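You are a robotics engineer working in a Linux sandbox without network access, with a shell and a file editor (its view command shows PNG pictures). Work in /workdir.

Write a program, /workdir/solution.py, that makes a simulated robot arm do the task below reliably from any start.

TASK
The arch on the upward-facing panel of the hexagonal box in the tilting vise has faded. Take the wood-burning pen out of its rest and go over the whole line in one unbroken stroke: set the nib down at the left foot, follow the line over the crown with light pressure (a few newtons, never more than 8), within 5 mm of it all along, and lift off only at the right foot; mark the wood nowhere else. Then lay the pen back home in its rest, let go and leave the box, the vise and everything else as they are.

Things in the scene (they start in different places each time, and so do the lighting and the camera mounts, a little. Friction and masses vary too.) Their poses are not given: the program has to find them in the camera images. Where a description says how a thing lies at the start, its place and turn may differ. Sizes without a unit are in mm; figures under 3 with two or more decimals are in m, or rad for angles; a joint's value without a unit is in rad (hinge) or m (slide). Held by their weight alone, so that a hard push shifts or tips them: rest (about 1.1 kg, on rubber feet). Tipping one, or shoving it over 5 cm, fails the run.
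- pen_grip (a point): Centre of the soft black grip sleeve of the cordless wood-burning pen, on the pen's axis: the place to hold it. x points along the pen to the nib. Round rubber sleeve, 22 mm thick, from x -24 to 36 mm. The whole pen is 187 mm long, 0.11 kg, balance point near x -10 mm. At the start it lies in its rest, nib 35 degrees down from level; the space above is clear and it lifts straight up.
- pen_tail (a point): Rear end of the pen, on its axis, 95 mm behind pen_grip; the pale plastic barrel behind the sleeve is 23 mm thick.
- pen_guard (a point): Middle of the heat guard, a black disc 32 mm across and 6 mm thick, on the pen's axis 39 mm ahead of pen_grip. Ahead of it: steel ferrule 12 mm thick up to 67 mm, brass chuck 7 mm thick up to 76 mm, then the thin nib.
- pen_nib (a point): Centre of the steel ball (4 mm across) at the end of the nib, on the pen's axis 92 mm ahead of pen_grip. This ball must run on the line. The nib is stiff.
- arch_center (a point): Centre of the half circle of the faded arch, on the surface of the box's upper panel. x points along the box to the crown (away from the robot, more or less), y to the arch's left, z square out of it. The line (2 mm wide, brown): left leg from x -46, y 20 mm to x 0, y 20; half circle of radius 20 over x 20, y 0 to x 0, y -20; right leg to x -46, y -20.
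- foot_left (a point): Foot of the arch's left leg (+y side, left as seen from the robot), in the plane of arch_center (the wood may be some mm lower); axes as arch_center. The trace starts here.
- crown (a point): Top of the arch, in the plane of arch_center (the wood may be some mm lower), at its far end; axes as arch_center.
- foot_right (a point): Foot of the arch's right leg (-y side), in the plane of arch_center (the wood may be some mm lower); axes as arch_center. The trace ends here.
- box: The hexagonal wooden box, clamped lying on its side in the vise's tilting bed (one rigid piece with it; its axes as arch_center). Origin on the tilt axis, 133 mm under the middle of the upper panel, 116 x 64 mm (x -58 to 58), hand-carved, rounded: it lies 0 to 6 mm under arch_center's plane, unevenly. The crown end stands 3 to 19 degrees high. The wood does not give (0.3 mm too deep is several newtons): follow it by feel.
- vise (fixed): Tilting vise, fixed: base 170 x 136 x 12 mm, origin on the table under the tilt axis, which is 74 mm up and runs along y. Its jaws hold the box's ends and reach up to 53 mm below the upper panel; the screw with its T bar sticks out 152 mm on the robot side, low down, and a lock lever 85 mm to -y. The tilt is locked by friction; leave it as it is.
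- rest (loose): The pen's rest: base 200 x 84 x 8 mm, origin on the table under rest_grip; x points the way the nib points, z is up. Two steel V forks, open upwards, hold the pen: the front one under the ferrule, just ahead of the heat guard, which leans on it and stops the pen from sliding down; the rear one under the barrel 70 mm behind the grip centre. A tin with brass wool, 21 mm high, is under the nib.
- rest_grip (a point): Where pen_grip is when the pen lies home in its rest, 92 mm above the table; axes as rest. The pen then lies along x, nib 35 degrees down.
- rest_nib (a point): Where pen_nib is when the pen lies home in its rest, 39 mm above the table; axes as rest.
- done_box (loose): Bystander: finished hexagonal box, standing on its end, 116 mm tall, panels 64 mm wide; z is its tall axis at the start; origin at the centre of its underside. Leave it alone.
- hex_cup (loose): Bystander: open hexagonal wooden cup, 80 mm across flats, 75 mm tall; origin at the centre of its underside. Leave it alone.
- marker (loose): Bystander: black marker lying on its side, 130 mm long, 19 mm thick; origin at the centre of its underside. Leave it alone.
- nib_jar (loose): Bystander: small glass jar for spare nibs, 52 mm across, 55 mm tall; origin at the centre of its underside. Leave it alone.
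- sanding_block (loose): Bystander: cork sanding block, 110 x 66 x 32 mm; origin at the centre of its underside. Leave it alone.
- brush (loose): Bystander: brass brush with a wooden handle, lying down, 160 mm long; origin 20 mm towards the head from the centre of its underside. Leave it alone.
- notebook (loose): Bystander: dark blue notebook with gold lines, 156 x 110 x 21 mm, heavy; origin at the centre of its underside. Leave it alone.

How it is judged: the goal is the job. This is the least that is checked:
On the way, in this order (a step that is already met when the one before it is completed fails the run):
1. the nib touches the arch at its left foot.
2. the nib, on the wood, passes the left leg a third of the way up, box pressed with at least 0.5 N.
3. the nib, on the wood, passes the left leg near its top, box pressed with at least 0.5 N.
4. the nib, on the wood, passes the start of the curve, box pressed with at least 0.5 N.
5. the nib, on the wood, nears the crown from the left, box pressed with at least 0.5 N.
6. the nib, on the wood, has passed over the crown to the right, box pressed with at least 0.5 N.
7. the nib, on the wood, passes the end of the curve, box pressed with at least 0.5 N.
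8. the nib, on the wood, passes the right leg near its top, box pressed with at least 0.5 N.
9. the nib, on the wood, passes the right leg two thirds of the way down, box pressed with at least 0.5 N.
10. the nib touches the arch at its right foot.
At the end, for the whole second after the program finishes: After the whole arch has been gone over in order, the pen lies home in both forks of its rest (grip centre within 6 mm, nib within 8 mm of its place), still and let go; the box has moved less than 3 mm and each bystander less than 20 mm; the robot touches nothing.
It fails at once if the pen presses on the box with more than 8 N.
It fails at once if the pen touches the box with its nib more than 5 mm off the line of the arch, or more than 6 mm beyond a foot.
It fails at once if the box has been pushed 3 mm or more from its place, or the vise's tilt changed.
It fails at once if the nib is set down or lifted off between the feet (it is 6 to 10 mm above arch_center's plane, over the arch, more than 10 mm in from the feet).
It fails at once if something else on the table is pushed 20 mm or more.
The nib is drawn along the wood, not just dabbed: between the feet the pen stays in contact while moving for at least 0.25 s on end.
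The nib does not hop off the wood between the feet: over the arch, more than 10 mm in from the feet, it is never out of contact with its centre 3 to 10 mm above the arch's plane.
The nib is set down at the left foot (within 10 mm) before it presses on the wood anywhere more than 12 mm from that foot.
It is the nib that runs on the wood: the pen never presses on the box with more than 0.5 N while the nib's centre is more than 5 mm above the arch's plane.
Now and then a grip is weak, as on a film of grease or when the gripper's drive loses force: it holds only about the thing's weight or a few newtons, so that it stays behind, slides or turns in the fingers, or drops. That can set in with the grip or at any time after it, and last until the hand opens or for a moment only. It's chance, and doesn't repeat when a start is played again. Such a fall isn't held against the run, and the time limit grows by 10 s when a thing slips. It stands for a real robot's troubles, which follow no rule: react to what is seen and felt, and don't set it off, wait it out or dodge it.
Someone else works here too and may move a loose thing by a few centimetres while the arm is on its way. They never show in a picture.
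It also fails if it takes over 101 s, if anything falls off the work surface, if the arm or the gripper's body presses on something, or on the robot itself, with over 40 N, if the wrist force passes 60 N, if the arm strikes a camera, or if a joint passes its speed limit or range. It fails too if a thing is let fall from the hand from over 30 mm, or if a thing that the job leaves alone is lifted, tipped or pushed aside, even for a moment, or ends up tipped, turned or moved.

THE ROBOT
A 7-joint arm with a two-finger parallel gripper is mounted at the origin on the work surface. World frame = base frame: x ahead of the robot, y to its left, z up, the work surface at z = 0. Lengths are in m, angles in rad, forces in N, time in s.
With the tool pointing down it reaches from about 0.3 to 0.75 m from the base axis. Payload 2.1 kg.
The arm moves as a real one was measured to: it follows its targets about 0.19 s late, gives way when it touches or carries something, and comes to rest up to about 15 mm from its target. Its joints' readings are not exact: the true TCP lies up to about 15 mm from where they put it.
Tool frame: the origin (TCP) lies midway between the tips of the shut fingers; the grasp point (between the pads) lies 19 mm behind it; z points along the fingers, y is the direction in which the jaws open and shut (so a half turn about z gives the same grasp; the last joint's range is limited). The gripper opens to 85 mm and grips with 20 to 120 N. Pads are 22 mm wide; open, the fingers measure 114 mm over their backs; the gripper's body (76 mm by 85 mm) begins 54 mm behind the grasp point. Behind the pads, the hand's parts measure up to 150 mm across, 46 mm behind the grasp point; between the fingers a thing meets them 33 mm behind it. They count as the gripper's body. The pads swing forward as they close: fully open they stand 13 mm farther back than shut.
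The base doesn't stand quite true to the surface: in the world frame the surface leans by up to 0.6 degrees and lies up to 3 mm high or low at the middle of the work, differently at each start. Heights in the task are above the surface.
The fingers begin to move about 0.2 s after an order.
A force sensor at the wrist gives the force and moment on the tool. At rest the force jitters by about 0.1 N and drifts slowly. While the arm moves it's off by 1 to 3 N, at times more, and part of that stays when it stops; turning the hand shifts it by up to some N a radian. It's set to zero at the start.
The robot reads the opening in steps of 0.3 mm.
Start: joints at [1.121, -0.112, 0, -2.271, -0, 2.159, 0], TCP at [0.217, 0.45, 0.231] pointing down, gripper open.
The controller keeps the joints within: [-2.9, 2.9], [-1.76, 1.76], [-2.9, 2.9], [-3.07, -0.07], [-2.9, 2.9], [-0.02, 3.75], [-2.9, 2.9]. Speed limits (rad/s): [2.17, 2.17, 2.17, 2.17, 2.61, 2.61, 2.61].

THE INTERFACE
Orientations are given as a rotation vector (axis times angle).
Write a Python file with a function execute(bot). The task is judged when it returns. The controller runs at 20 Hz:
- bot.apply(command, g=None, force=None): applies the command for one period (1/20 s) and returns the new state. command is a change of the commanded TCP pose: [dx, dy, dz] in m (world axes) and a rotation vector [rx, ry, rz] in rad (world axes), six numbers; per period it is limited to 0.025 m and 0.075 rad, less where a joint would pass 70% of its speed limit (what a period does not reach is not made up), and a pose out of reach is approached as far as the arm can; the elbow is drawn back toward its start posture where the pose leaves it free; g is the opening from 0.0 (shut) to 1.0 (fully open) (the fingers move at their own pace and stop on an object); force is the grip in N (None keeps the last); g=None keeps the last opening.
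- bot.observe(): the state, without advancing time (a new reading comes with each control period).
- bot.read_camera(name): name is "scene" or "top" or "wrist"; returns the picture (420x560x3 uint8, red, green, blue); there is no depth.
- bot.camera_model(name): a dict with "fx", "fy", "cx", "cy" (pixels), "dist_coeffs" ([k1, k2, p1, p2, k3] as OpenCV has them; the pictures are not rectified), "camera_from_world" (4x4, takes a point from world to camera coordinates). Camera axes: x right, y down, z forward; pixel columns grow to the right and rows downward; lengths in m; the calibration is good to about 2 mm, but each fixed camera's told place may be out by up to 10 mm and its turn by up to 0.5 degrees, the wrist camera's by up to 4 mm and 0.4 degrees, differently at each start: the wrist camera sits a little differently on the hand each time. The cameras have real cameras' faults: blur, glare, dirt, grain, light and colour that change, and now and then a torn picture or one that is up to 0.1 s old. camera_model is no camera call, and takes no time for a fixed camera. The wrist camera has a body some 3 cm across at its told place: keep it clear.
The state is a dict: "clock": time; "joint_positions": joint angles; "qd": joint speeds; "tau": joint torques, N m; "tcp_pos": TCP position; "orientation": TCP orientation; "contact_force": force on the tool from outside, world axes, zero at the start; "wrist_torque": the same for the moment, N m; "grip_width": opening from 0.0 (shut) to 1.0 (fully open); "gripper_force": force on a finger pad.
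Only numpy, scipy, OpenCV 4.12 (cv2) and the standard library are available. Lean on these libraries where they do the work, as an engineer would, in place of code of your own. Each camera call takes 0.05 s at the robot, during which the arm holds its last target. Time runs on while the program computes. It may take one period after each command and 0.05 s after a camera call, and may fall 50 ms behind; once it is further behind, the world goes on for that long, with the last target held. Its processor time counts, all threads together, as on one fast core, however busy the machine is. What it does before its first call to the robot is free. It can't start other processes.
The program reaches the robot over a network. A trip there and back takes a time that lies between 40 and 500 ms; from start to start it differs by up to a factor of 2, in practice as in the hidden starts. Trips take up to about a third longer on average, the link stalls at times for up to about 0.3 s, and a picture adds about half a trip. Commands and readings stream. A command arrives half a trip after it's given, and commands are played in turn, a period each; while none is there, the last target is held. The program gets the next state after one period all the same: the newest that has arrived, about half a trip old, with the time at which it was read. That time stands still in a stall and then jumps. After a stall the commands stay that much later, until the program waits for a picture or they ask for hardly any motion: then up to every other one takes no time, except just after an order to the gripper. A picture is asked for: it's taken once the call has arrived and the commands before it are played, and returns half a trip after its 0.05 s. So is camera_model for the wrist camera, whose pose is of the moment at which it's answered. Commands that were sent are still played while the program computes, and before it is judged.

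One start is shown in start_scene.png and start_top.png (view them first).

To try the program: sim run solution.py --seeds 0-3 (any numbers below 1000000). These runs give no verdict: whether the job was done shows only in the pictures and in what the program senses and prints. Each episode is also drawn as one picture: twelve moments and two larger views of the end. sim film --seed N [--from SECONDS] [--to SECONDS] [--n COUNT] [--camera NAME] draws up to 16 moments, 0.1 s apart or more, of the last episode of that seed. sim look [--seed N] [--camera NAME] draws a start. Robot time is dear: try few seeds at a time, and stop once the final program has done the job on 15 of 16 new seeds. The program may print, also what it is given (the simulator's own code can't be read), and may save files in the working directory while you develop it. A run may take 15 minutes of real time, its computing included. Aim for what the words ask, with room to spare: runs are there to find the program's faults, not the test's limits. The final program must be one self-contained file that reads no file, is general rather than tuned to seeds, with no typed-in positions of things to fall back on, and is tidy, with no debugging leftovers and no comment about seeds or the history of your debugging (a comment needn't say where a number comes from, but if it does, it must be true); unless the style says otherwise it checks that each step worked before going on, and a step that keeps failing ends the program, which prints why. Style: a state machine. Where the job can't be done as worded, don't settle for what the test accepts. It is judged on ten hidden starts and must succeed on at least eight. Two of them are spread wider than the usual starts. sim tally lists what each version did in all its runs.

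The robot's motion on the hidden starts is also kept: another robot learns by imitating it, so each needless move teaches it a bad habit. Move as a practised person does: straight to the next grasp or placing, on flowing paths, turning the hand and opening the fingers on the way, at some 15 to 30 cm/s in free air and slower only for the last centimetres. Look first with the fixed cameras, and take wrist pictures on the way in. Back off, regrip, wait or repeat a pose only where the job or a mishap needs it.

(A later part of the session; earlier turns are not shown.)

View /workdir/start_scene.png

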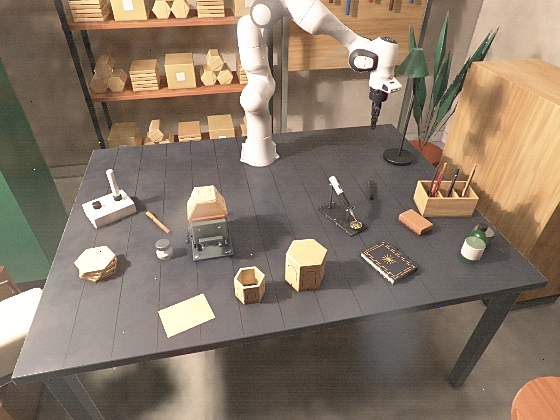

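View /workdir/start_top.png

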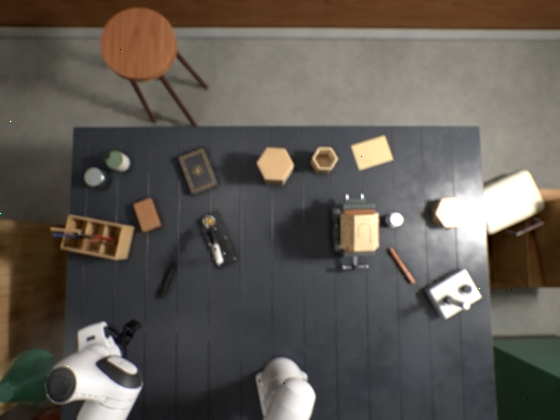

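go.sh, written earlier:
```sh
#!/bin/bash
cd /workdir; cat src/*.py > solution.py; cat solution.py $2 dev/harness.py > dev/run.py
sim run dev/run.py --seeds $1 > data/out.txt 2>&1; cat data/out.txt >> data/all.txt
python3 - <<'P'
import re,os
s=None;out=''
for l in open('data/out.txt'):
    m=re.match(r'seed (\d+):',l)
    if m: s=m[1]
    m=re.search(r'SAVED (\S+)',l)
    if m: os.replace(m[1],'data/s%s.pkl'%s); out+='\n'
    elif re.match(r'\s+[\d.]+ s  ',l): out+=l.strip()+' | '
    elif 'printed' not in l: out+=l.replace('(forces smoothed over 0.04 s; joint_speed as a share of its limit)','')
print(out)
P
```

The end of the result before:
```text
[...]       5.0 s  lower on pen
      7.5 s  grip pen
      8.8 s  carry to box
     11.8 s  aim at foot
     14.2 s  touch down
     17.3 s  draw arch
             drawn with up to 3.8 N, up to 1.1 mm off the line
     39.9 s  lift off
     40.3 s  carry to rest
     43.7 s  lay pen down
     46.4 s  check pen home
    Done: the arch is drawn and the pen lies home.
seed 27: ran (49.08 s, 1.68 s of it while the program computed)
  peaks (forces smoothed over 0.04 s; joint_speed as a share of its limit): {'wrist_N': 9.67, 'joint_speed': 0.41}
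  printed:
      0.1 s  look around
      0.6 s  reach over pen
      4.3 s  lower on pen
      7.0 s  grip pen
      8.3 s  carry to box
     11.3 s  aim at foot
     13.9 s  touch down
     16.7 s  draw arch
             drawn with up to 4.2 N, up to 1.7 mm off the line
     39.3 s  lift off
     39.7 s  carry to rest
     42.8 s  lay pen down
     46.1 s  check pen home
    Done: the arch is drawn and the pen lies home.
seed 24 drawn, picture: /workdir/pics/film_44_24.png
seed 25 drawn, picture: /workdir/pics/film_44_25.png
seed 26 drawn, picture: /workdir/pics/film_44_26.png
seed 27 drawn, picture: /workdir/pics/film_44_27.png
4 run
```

```bash
cd /workdir && dev/go.sh 25,27; cat dev/show.py; cat dev/harness.py
```

View /workdir/pics/film_44_27.png

```text
seed 25: ran (46.77 s, 0.61 s of it while the program computed)
  peaks : {'wrist_N': 7.1, 'joint_speed': 0.47}
0.1 look around | 0.5 reach over pen | 4.2 lower on pen | 6.7 grip pen | 8.0 carry to box | 10.4 aim at foot | 12.5 touch down | 15.3 draw arch |              drawn with up to 4.1 N, up to 1.2 mm off the line
37.9 lift off | 38.4 carry to rest | 41.4 lay pen down | 43.8 check pen home |     Done: the arch is drawn and the pen lies home.

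seed 27: stopped at 7.90 s: the arm or the gripper's body pressed on something with over 40 N (gripper body on pen_c1) (7.9 s, 0.35 s of it while the program computed)
  peaks : {'wrist_N': 8.68, 'joint_speed': 0.26}
0.1 look around | 0.6 reach over pen | 4.3 lower on pen | 7.0 grip pen | 
seed 25 drawn, picture: /workdir/pics/film_46_25.png
seed 27 drawn, picture: /workdir/pics/film_46_27.png
2 run

import sys,pickle;sys.path.insert(0,'.');sys.path.insert(0,'dev')
import solution as S
from solution import *
from plot import plot
exec(open('dev/vis.py').read())
np.set_printoptions(precision=1,suppress=True,linewidth=170)
def load(s): return pickle.load(open('data/s%s.pkl'%s,'rb'))
def SV(d):
    sv=Survey.__new__(Survey);sv.__dict__=pickle.loads(d) if isinstance(d,bytes) else d;return sv
def summary(s):
    D=load(s);st=D['stroke'];sv=SV(D['sv'])
    last={}
    for f in D['fits']: last[(f['pic'],f['shape'][:3])]=f
    print('seed',s,'trip %.2f'%D['trip'],'T %.1f'%D['log'][-1]['clock'],'cal',sv.values[:13]*1e3,'carv',sv.carving*1e3,'tilt %.0f'%np.degrees(np.arcsin(sv.pose_of('box')[2,0])))
    print('   ',' '.join('%d%s:%.2f(%.1f)'%(k[0],k[1],f['share'],norm(f['change'][:3])*1e3) for k,f in last.items()))
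    print('    nib',*[transform(sv.told_mount@f['pose'],NIB)*1e3 for k,f in last.items() if k[1]=='hel'][:16])
    if st:
        g=lambda k:np.array([x[k] for x in st]);n=g('nib');F=g('F');k=(n[:,0]>-.028)&(np.cumsum(F[:,2]>1.5)>0)&(n[:,2]<.005)
        if k.any():
            e=np.where(n[:,0]<.012,abs(n[:,1]),np.hypot(n[:,0]-.012,n[:,1]))-.02;c=np.flatnonzero(F[:,2]>1.2)
            print('    cross %.1f..%.1f  F mid %.1f..%.1f max %.1f'%(e[c].min()*1e3,e[c].max()*1e3,F[k,2].min(),F[k,2].max(),norm(F,axis=1).max()),'first',n[c[0]]*1e3,'last',n[c[-1]]*1e3,'z %.1f..%.1f'%(n[k,2].min()*1e3,n[k,2].max()*1e3))
def pics(s,sel=None,z=1,n=4):
    D=load(s);I=[]
    for i,p in enumerate(D['pics']):
        if p['n']!='wrist' or (sel and i not in sel): continue
        P=Picture(p['im'],p['m']);im=cv2.resize(p['im'][:,:,::-1].copy(),None,fx=z,fy=z,interpolation=cv2.INTER_CUBIC)
        for f in {f['shape']:f for f in D['fits'] if f['pic']==i}.values():
            P.hidden=np.unpackbits(f['hidden']).reshape(420,560);o=getattr(S,f['shape'])(inv(f['pose'])[:3,3])
            if len(f['change'])>6:o=o._replace(points=o.points+np.outer(o.carved*wood_height(o.points,f['carving']+f['change'][6:]),Z))
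            im=draw(P,f['pose'],o,z,None,im)
        cv2.putText(im,'%s/%d %.1f'%(s,i,p['s']['clock']),(430*z,20),0,.6,(0,0,255),2);I.append(im)
    return I
def plots(s,t0=None,t1=None):
    D=load(s);st=D['stroke'];L=D['log']
    if t0 is None:
        g=lambda k:np.array([x[k] for x in st]);h=lambda k:np.array([L[x['i']][k] for x in st]);n=g('nib')
        e=np.where(n[:,0]<.012,abs(n[:,1]),np.hypot(n[:,0]-.012,n[:,1]))-.02
        plot(g('t'),[('nib',n*1e3),('err xy, cross',np.c_[(n-g('old'))[:,:2],e]*1e3),('z',np.clip(np.c_[n[:,2],g('aim')[:,2]]*1e3,-15,4)),('F,push',np.c_[g('F'),g('push')]),('qd',np.clip(h('qd'),-.04,.04)),('sl',h('sl')),('trim',h('trim')[:,:3]*1e3)],f='data/m2.png',H=170,W=1400)
    else:
        L=[l for l in L if t0<l['clock']<t1];g=lambda k:np.array([x[k] for x in L]);e=np.array([difference(tool_pose(l['plan']),tool_pose(l['joint_positions'])) for l in L])
        plot(g('clock'),[('pos',g('tcp_pos')),('speed',[norm(jacobian(joint_frames(l['joint_positions']))[:3]@l['qd']) for l in L]),('err',np.clip(e[:,:3]*1e3,-8,8)),('rot',np.clip(e[:,3:]*57,-2,2)),('F',g('contact_force')),('M',g('wrist_torque')),('grip',np.c_[g('grip_width')*85,g('gripper_force')])],f='data/m2.png',H=170,W=1400)
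if __name__=='__main__':
    for s in sys.argv[1:]: summary(s)
    cv2.imwrite('data/m.png',grid(pics(s),3));plots(s)


import pickle as _pk, time as _tm, traceback as _tb
class _Rec:
    def __init__(s,b): s.b=b; s.log=[]; s.pics=[]; s.fits=[]; s.stroke=[]; s.snaps=[]
    def apply(s,c,g=None,force=None):
        g,force=globals().get('_inject',lambda j,g,f:(g,f))(s.job,g,force); st=s.b.apply(c,g,force); a=s.job.arm
        s.log.append(dict(st,c=np.array(c),g=g,plan=a.plan,target=a.target,sl=a.sliding.copy(),trim=a.trim.copy())); return st
    def observe(s): return s.b.observe()
    def camera_model(s,n): return s.b.camera_model(n)
    def read_camera(s,n):
        im=s.b.read_camera(n); s.pics.append(dict(n=n,im=im,s=s.b.observe(),m=s.job.survey.lens if n=='wrist' else s.b.camera_model(n),sv=_pk.dumps(s.job.survey.__dict__))); return im
def execute(bot):
    global fit_outline
    R=_Rec(globals().get('_wrap',lambda b:b)(bot)); f0=fit_outline; s0=Stroke.step
    def f(p,shape,*a,**k):
        r=f0(p,shape,*a,**k); R.fits.append(dict(pic=len(R.pics)-1,shape=getattr(shape,'func',shape).__name__,pose=r.pose,share=r.share,change=r.change,hidden=np.packbits(p.hidden),carving=R.job.survey.carving.copy())); return r
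    def st(self,*a,**k):
        s0(self,*a,**k); aim=self.aim.copy(); R.stroke.append(dict(t=self.arm.state['clock'],aim=aim,old=self.aims[0].copy(),nib=self.nib(),F=(self.arm.force(1)-self.zero)@self.box[:3,:3],push=self.push,i=len(R.log)-1))
    fit_outline=f; Stroke.step=st
    try:
        R.job=Job(R); R.job.run()
    except Exception: print(_tb.format_exc())
    finally:
        fit_outline=f0; Stroke.step=s0
        name='data/r_%d.pkl'%int(R.pics[0]['im'].sum())
        _pk.dump(dict(log=R.log,pics=R.pics,fits=R.fits,stroke=R.stroke,sv=R.job.survey.__dict__,trip=R.job.arm.trip),open(name,'wb')); print('SAVED',name)
```

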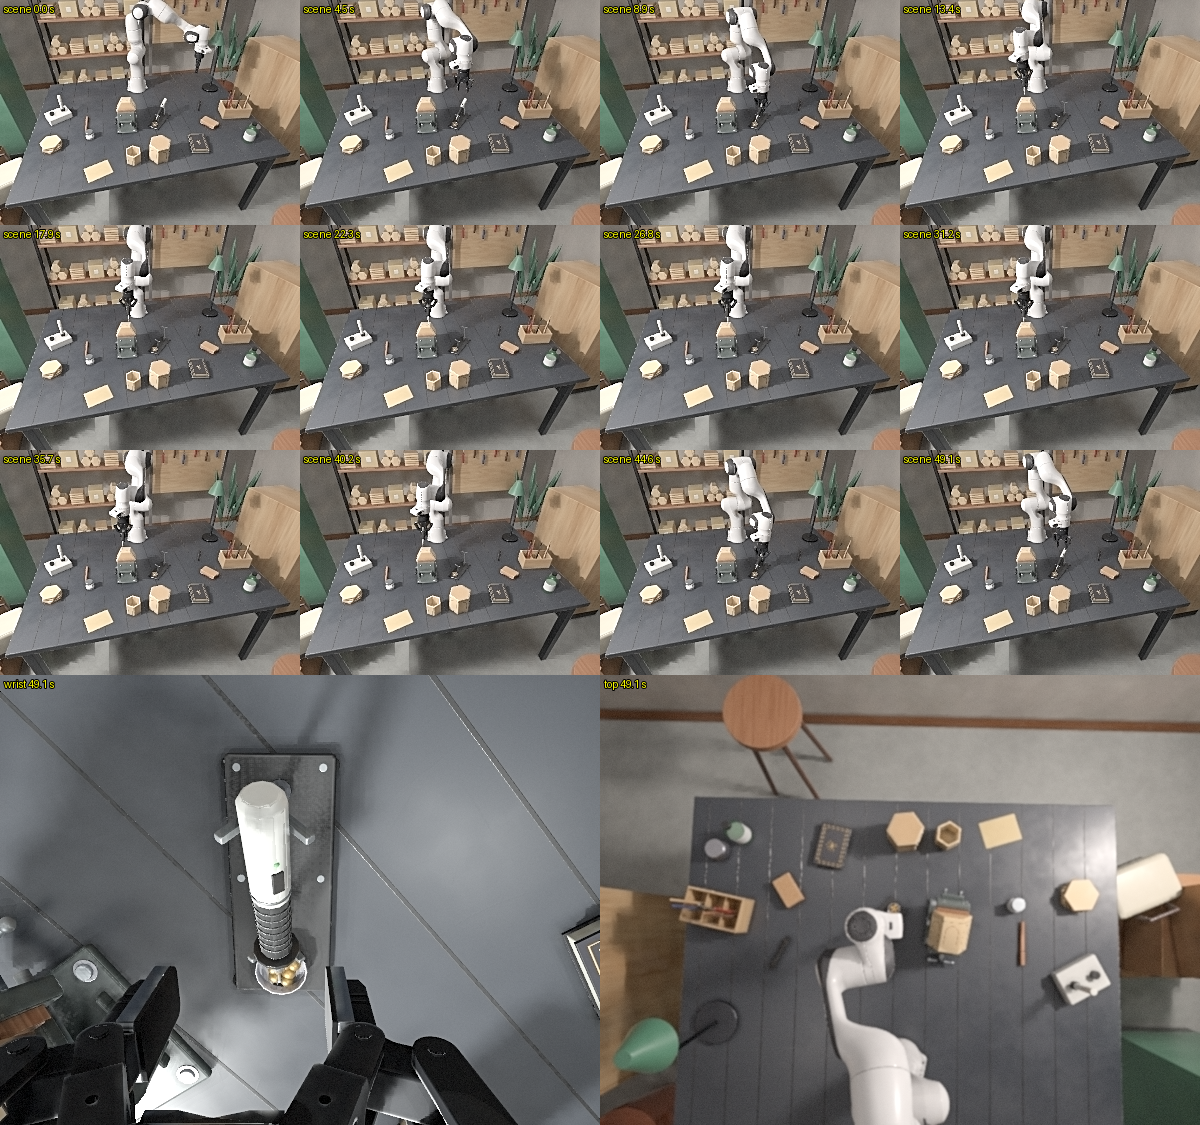

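```bash
cd /workdir && ls -lt data | head -8; cat > dev/depth.py <<'P'
import sys;sys.path.insert(0,'dev')
from show import *
for s in sys.argv[1:]:
    try: D=load(s)
    except Exception as e: print(s,e);continue
    L=D['log'];F=np.array([l['contact_force'] for l in L]);t=np.array([l['clock'] for l in L]);k=norm(F,axis=1).argmax()
    print('seed',s,'peak',F[k],'t',t[k], 'width',np.median([l['grip_width']*85 for l in L if l['gripper_force']>80] or [0]))
    for i,p in enumerate(D['pics'][3:8]):
        sv=SV(p['sv']);P=sv.pen_in_hand();hand=tool_pose(np.array(p['s']['joint_positions'])+sv.offsets)
        pr=inv(hand)@sv.pose_of('rest')@PEN_IN_REST
        dep=lambda pen:-(pen[2,3]-pen[0,3]*pen[2,0]/pen[0,0])*1e3
        print('  ',i+3,'%.1f'%p['s']['clock'],'held',transform(P,HOLD_POINT)*1e3,'depth %.1f slope %.1f'%(dep(P),np.degrees(np.arcsin(P[2,0]))),'| by rest',transform(pr,HOLD_POINT)*1e3,'mount',sv.values[7:13]*1e3)
P
python3 dev/depth.py 20 21 22 23 25 27; sim film --seed 27 --from 6.4 --to 7.9 --n 6 --camera wrist
```

```text
total 272216
-rw-r--r-- 1 agent agent    25263 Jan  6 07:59 all.txt
-rw-r--r-- 1 agent agent     1172 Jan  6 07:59 out.txt
-rw-r--r-- 1 agent agent  8763246 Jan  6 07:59 s25.pkl
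-rw-r--r-- 1 agent agent  3097141 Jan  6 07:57 s27.pkl
-rw-r--r-- 1 agent agent     2639 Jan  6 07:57 final.txt
-rw-r--r-- 1 agent agent   517732 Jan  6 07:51 m2.png
-rw-r--r-- 1 agent agent  3064136 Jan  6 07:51 m.png
seed 20 peak [-0.5  3.9  2.8] t 6.7583 width 19.781908665105384
   3 5.3 held [ -0.1  -0.1 -20.7] depth 20.6 slope 35.1 | by rest [ 0.2  0.9 34.4] mount [-0.   0.3 -0.7  1.   0.7  0.2]
   4 7.2 held [  0.   0. -20.] depth 20.0 slope 35.0 | by rest [  1.7   0.8 -20. ] mount [ 0.1  0.2 -0.5  0.8  1.8  0.7]
   5 10.9 held [  1.6   0.5 -21.9] depth 23.0 slope 35.4 | by rest [ -27.4 -524.4  214.3] mount [ 0.1  0.1 -0.4  0.9  1.9  0.7]
   6 12.5 held [  1.8   0.4 -21.4] depth 22.6 slope 35.4 | by rest [  82.1 -454.   189.6] mount [ 0.1  0.   0.  -0.   3.1  1.1]
   7 41.9 held [  2.2   0.4 -21.6] depth 23.1 slope 35.2 | by rest [  2.3 -25.8  82.7] mount [-0.1  0.3  0.   0.3  3.9  0.2]
seed 21 peak [-2.4  1.5  5.5] t 8.4833 width 19.781908665105384
   3 6.9 held [  0.   -0.  -20.2] depth 20.2 slope 35.0 | by rest [-0.4 -0.3 36. ] mount [-0.   0.1 -0.2 -0.2  0.2  0.1]
   4 9.1 held [  0.   0. -20.] depth 20.0 slope 35.0 | by rest [  0.5   0.6 -18.1] mount [ 0.1 -0.1  0.1 -0.2  0.3  0.2]
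   5 12.7 held [ -0.1   0.9 -20.7] depth 20.7 slope 35.4 | by rest [237.5 379.1 213.6] mount [ 0.1 -0.   0.2 -0.1  0.3  0. ]
   6 14.4 held [  0.    0.8 -20.2] depth 20.2 slope 35.3 | by rest [294.8 444.9 182.6] mount [ 0.2 -0.2  0.6  0.1  0.4  0.1]
   7 44.4 held [  0.2   1.  -20.2] depth 20.4 slope 35.1 | by rest [  0.3 -24.2  80.5] mount [ 0.1 -0.3  0.5  0.1  0.4 -0.2]
seed 22 peak [-3.  -0.7  3.9] t 8.7917 width 19.781908665105384
   3 6.3 held [ -0.   -0.  -20.8] depth 20.8 slope 35.0 | by rest [ 0.7 -0.2 33.6] mount [-0.   0.3 -0.8  0.1  0.2  0.1]
   4 8.5 held [ -0.   0. -20.] depth 20.0 slope 35.0 | by rest [  1.2   0.4 -19.8] mount [-0.   0.2 -0.6 -0.  -0.1 -0.1]
   5 11.5 held [  0.8   0.6 -21.6] depth 22.2 slope 35.4 | by rest [  58.8 -227.7  218.7] mount [-0.   0.1 -0.6  0.2 -0.1 -0.1]
   6 13.2 held [  1.1   0.5 -21.4] depth 22.2 slope 35.3 | by rest [ 117.9 -166.8  183.2] mount [-0.   0.1 -0.4 -0.3  0.4  0.1]
   7 42.0 held [  1.2   0.5 -21.5] depth 22.4 slope 35.2 | by rest [  1.6 -26.   82.8] mount [-0.   0.1 -0.5 -0.7  0.7  0.4]
seed 23 peak [-4.4 -0.   7.2] t 8.3 width 19.254391100702573
   3 6.7 held [ -0.   -0.  -20.1] depth 20.0 slope 35.0 | by rest [-0.9  0.8 35.5] mount [-0.   0.1 -0.1  0.6  0.1  0. ]
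   4 8.8 held [ -0.   0. -20.] depth 20.0 slope 35.0 | by rest [  0.6   0.4 -18. ] mount [-0.2 -0.1  0.1  0.2 -0.4 -0.1]
   5 12.1 held [  0.5   1.1 -19.9] depth 20.2 slope 35.4 | by rest [148.6 339.3 216.3] mount [-0.2 -0.   0.2  0.2 -0.5 -0.2]
   6 14.1 held [  0.1   0.9 -19.9] depth 20.0 slope 35.4 | by rest [245.6 397.5 178.3] mount [-0.2 -0.2  0.6  0.6  0.  -0. ]
   7 43.9 held [  0.5   0.6 -19.8] depth 20.1 slope 35.3 | by rest [  1.  -23.2  81.3] mount [-0.1 -0.1  0.6  0.1  1.3 -0.5]
seed 25 peak [-3.9  2.   5.6] t 8.2083 width 19.51814988290398
   3 5.9 held [  0.   -0.  -20.2] depth 20.2 slope 35.0 | by rest [-0.2  0.7 33.2] mount [-0.   0.  -0.1 -0.5  0.4  0.1]
   4 8.0 held [  0.   0. -20.] depth 20.0 slope 35.0 | by rest [ -0.4   2.5 -20.6] mount [ 0.  -0.1  0.1 -1.   0.5  0.2]
   5 10.9 held [  0.4   3.4 -21.6] depth 21.9 slope 35.4 | by rest [-84.3 186.1 214.2] mount [ 0.1 -0.   0.1 -1.3  0.5  0.3]
   6 12.5 held [  0.5   3.3 -21.4] depth 21.7 slope 35.2 | by rest [-20.5 249.6 172.4] mount [ 0.1 -0.1  0.3 -0.9  1.   0.5]
   7 41.4 held [  0.5   3.5 -21.4] depth 21.8 slope 35.2 | by rest [  1.9 -24.5  82.7] mount [ 0.  -0.1  0.2 -1.1  0.7 -0.2]
seed 27 peak [-4.1 -0.2  3.6] t 7.775 width 19.781908665105384
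   3 6.2 held [ -0.    0.1 -20.7] depth 20.7 slope 35.0 | by rest [ 0.7  0.7 34.2] mount [ 0.   0.2 -0.7  0.2 -1.  -0.4]
picture: /workdir/pics/part_5_27.png
```

View /workdir/pics/part_5_27.png

```bash
cd /workdir && python3 - <<'P'
import sys;sys.path.insert(0,'dev')
from show import *
for s,a,b in((27,6.9,8.2),(25,6.7,8.7),(23,7.6,9.4)):
    print(s)
    for l in load(s)['log']:
        if a<l['clock']<b: print('%.2f'%l['clock'],np.array(l['tcp_pos'])*1e3,np.array(l['contact_force']),'w %.1f f %.0f'%(l['grip_width']*85,l['gripper_force']))
P
python3 dev/depth.py 1 2 3 4 5 6 7 8 9 12 2>&1| grep -E "seed|^   5"
```

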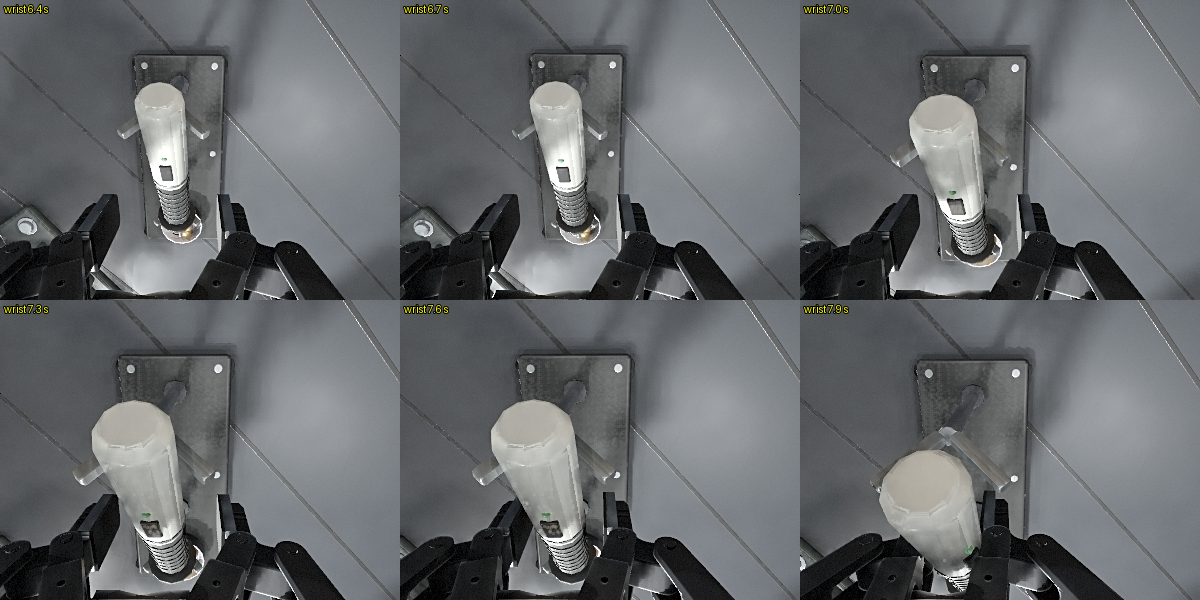

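```text
27
6.93 [477.2  89.6 106.1] [-2.1 -0.2  0.5] w 55.9 f 0
6.98 [476.8  89.8 100.4] [-1.5  0.1  0.1] w 55.9 f 0
7.03 [476.5  89.9  95.2] [-2.8 -0.1 -0.2] w 55.9 f 0
7.08 [476.4  89.9  90.8] [-1.9 -0.4 -0.2] w 55.9 f 0
7.13 [476.4  89.8  87.2] [-1.6 -0.6  0.5] w 55.9 f 0
7.18 [476.4  89.7  84.3] [-1.4  0.2  0.2] w 55.9 f 0
7.23 [476.4  89.5  82.2] [-1.7 -0.5 -0.3] w 55.9 f 0
7.28 [476.4  89.2  80.7] [-1.7 -0.1 -0.2] w 55.9 f 0
7.33 [476.3  89.   80. ] [-1.7  0.  -0.3] w 55.9 f 0
7.38 [476.3  88.8  79.7] [-1.5  0.1 -0.2] w 55.9 f 0
7.43 [476.4  88.7  79.6] [-1.7 -0.1  0.5] w 55.9 f 0
7.47 [476.4  88.7  79.6] [-1.8  0.   0.5] w 55.9 f 0
7.53 [476.5  88.7  79.7] [-1.7 -0.1  0.2] w 51.4 f 0
7.58 [476.5  88.8  79.7] [-1.6 -0.2  0.2] w 44.0 f 0
7.62 [476.5  88.8  79.7] [-1.7 -0.3  0. ] w 38.0 f 0
7.67 [476.5  88.9  79.7] [-1.8  0.2  0.1] w 30.3 f 0
7.72 [476.5  88.9  79.7] [-1.   0.6 -0.3] w 22.9 f 1
7.78 [476.8  89.3  79.9] [-4.1 -0.2  3.6] w 19.8 f 113
25
6.73 [ 432.8 -172.7   93.8] [-0.5 -0.2  0.1] w 55.9 f 0
6.79 [ 432.8 -172.5   89.3] [-0.5  0.7 -0.2] w 55.9 f 0
6.83 [ 432.7 -172.5   86.7] [-0.8  0.3  0.1] w 55.9 f 0
6.89 [ 432.7 -172.5   84. ] [-0.4  0.6  0.2] w 55.9 f 0
6.94 [ 432.5 -172.6   82.5] [-0.4  0.2 -0.1] w 55.9 f 0
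6.98 [ 432.4 -172.7   81.7] [-0.1  0.1 -0.1] w 55.9 f 0
7.03 [ 432.3 -172.9   81.2] [-0.5  0.   0.1] w 55.9 f 0
7.09 [ 432.2 -173.    81.2] [-0.3  0.2  0.3] w 55.9 f 0
7.14 [ 432.2 -173.1   81.2] [-0.4  0.3  0.4] w 55.9 f 0
7.18 [ 432.3 -173.2   81.2] [-0.4  0.6  0.4] w 53.5 f 0
7.22 [ 432.3 -173.2   81.2] [-0.   0.4  0.6] w 47.7 f 0
7.22 [ 432.3 -173.2   81.2] [-0.   0.4  0.6] w 47.7 f 0
7.22 [ 432.3 -173.2   81.2] [-0.   0.4  0.6] w 47.7 f 0
7.22 [ 432.3 -173.2   81.2] [-0.   0.4  0.6] w 47.7 f 0
7.44 [ 431.7 -172.2   80.8] [-4.8  0.7  4.6] w 19.5 f 106
7.49 [ 431.7 -172.3   80.8] [-3.8  2.3  4.8] w 19.5 f 107
7.54 [ 431.7 -172.3   80.8] [-3.8  2.1  4.7] w 19.5 f 107
7.58 [ 431.7 -172.3   80.8] [-4.   2.1  4.7] w 19.5 f 107
8.10 [ 431.7 -172.2   80.8] [-3.6  1.8  5.7] w 19.5 f 107
8.15 [ 431.7 -172.2   80.8] [-3.9  1.8  5.3] w 19.5 f 107
8.21 [ 431.7 -172.2   80.8] [-3.9  2.   5.6] w 19.5 f 107
8.25 [ 431.7 -172.3   80.9] [-3.6  1.8  3.9] w 19.5 f 107
8.30 [ 431.8 -172.3   81. ] [-3.   2.4  1.7] w 19.5 f 107
8.35 [ 431.9 -172.3   81.1] [-2.2  2.1  0.2] w 19.5 f 107
8.40 [ 432.3 -172.5   81.8] [-0.7  1.2 -1.5] w 19.5 f 107
8.46 [ 433.  -173.1   83.8] [-0.6  0.4 -1.7] w 19.5 f 107
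8.51 [ 433.1 -173.8   86.6] [-0.6  0.8 -2.2] w 19.5 f 107
8.55 [ 433.3 -174.5   89.8] [-0.6  0.5 -2.2] w 19.5 f 107
8.60 [ 433.8 -175.4   94.7] [-0.9  0.5 -1.9] w 19.5 f 107
8.65 [ 434.2 -176.2  100.6] [-0.5  0.3 -1.4] w 19.5 f 107
23
7.61 [ 522.7 -258.4   96.6] [-0.5 -1.4  0.2] w 55.9 f 0
7.66 [ 522.9 -258.6   95. ] [-0.4 -1.5 -0. ] w 55.9 f 0
7.71 [ 523.  -258.7   93.3] [-0.7 -1.5  0.2] w 55.9 f 0
7.76 [ 522.9 -258.9   91.6] [-1.2 -1.3 -0. ] w 55.9 f 0
7.80 [ 522.8 -259.    90.3] [-1.1 -1.8 -0.1] w 55.9 f 0
7.86 [ 522.7 -259.1   88.9] [-1.4 -1.8 -0.3] w 55.9 f 0
7.90 [ 522.7 -259.    88.1] [-1.3 -1.9  0.3] w 55.9 f 0
7.96 [ 522.6 -258.9   87.5] [-1.3 -1.6 -0.3] w 55.9 f 0
8.00 [ 522.7 -258.8   87.3] [-0.9 -1.6 -0. ] w 55.9 f 0
8.05 [ 522.7 -258.7   87.3] [-1.1 -1.7  0.2] w 55.4 f 0
8.11 [ 522.8 -258.7   87.3] [-1.2 -1.4  0.1] w 47.7 f 0
8.16 [ 522.9 -258.6   87.2] [-1.3 -1.8  0.1] w 40.4 f 0
8.21 [ 522.9 -258.5   87.1] [-1.4 -1.8  0.1] w 33.0 f 0
8.26 [ 522.9 -258.4   87.1] [-1.3 -1.6  0.3] w 25.3 f 0
8.30 [ 523.  -258.3   87.1] [-4.4 -0.   7.2] w 20.0 f 79
8.35 [ 523.1 -258.3   87.4] [-3.9 -0.3  3.2] w 19.3 f 107
8.40 [ 523.1 -258.3   87.3] [-3.9 -0.3  4.2] w 19.3 f 106
8.45 [ 523.1 -258.3   87.3] [-4.  -0.3  4.4] w 19.3 f 106
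8.88 [ 523.1 -258.3   87.2] [-3.5 -0.5  4.1] w 19.3 f 106
8.94 [ 523.1 -258.3   87.2] [-3.2 -0.4  4.1] w 19.3 f 106
8.99 [ 523.1 -258.3   87.2] [-3.4 -0.6  4.3] w 19.3 f 106
9.03 [ 523.1 -258.3   87.3] [-3.1 -0.6  3.3] w 19.3 f 106
9.09 [ 523.1 -258.3   87.4] [-2.3 -1.   0.9] w 19.3 f 106
9.13 [ 523.2 -258.3   87.5] [-2.3 -1.   0. ] w 19.3 f 106
9.19 [ 523.3 -258.5   87.9] [-1.5 -1.3 -1.6] w 19.3 f 106
9.24 [ 523.6 -258.8   89. ] [-0.8 -1.8 -1.6] w 19.3 f 107
9.29 [ 523.5 -259.1   91.1] [-1.1 -1.9 -1.3] w 19.3 f 107
9.34 [ 523.5 -259.4   94.4] [-1.  -1.9 -1.9] w 19.3 f 107
9.39 [ 523.6 -259.9   99. ] [-0.5 -2.3 -1.2] w 19.3 f 107
seed 1 peak [-2.4  4.3  1.7] t 6.15 width 18.99063231850117
   5 10.5 held [ -5.6   3.7 -19.4] depth 15.5 slope 35.4 | by rest [ 109.3 -613.8  225.5] mount [-0.  -0.1  0.6  1.1  0.8  0.3]
seed 2 peak [-4.2  1.6  5.8] t 8.175 width 18.726873536299763
   5 12.2 held [ -5.7   0.7 -19.6] depth 15.6 slope 35.6 | by rest [170.2 475.9 219.6] mount [-0.2  0.7 -0.5  0.8 -0.7 -0.4]
seed 3 peak [-3.8  0.2  3.1] t 17.325 width 18.99063231850117
   5 11.2 held [ -5.5   0.6 -19. ] depth 15.0 slope 35.8 | by rest [ 168.8 -240.8  222.8] mount [-0.   0.3 -0.2  1.4  0.6 -0. ]
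seed 4 peak [-3.7  3.3  4.6] t 7.875 width 19.254391100702573
   5 10.7 held [ -7.6   0.6 -19.2] depth 13.7 slope 35.8 | by rest [129.  191.5 224.4] mount [-0.   0.   0.3  0.6  1.6  0.4]
seed 5 peak [ 1.4 -3.3 -2.7] t 54.6 width 19.254391100702573
   5 10.9 held [ -6.3  -0.  -19.7] depth 15.1 slope 35.9 | by rest [-182.1 -571.   218.6] mount [-0.1  0.  -0.   1.2 -0.4 -0.4]
seed 6 peak [-2.9 -0.9  4.7] t 8.075 width 19.51814988290398
   5 10.8 held [ -1.1   0.2 -21.4] depth 20.6 slope 35.3 | by rest [-54.8 145.  214.1] mount [-0.2 -0.2  0.3  0.2  0.1  0.1]
seed 7 peak [-2.6  2.4  3.2] t 6.7083 width 19.51814988290398
   5 11.4 held [ -0.3   2.4 -21.3] depth 21.1 slope 35.6 | by rest [-120.9 -601.5  213.1] mount [-0.1 -0.  -0.2  0.3 -0.8 -0.5]
seed 8 peak [-2.   1.9 18. ] t 21.2 width 19.781908665105384
   5 12.1 held [ -0.1   2.7 -23.9] depth 23.8 slope 35.2 | by rest [-40.  268.2 225.2] mount [-0.   0.1 -0.4  0.2 -0.4 -0.2]
seed 9 peak [-2.1 -2.5  4.7] t 6.9583 width 19.781908665105384
   5 10.4 held [ -0.1  -0.6 -23.5] depth 23.4 slope 34.7 | by rest [  75.2 -306.4  213.6] mount [ 0.   0.  -0.3 -0.2  0.4  0. ]
seed 12 peak [-7.2 -7.1 31.3] t 10.8417 width 19.781908665105384
   5 9.2 held [ -1.6   0.  -22.1] depth 21.0 slope 35.0 | by rest [ -1.3   1.2 -21.7] mount [-0.2  0.  -0.2  1.   1.2  0.3]
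```

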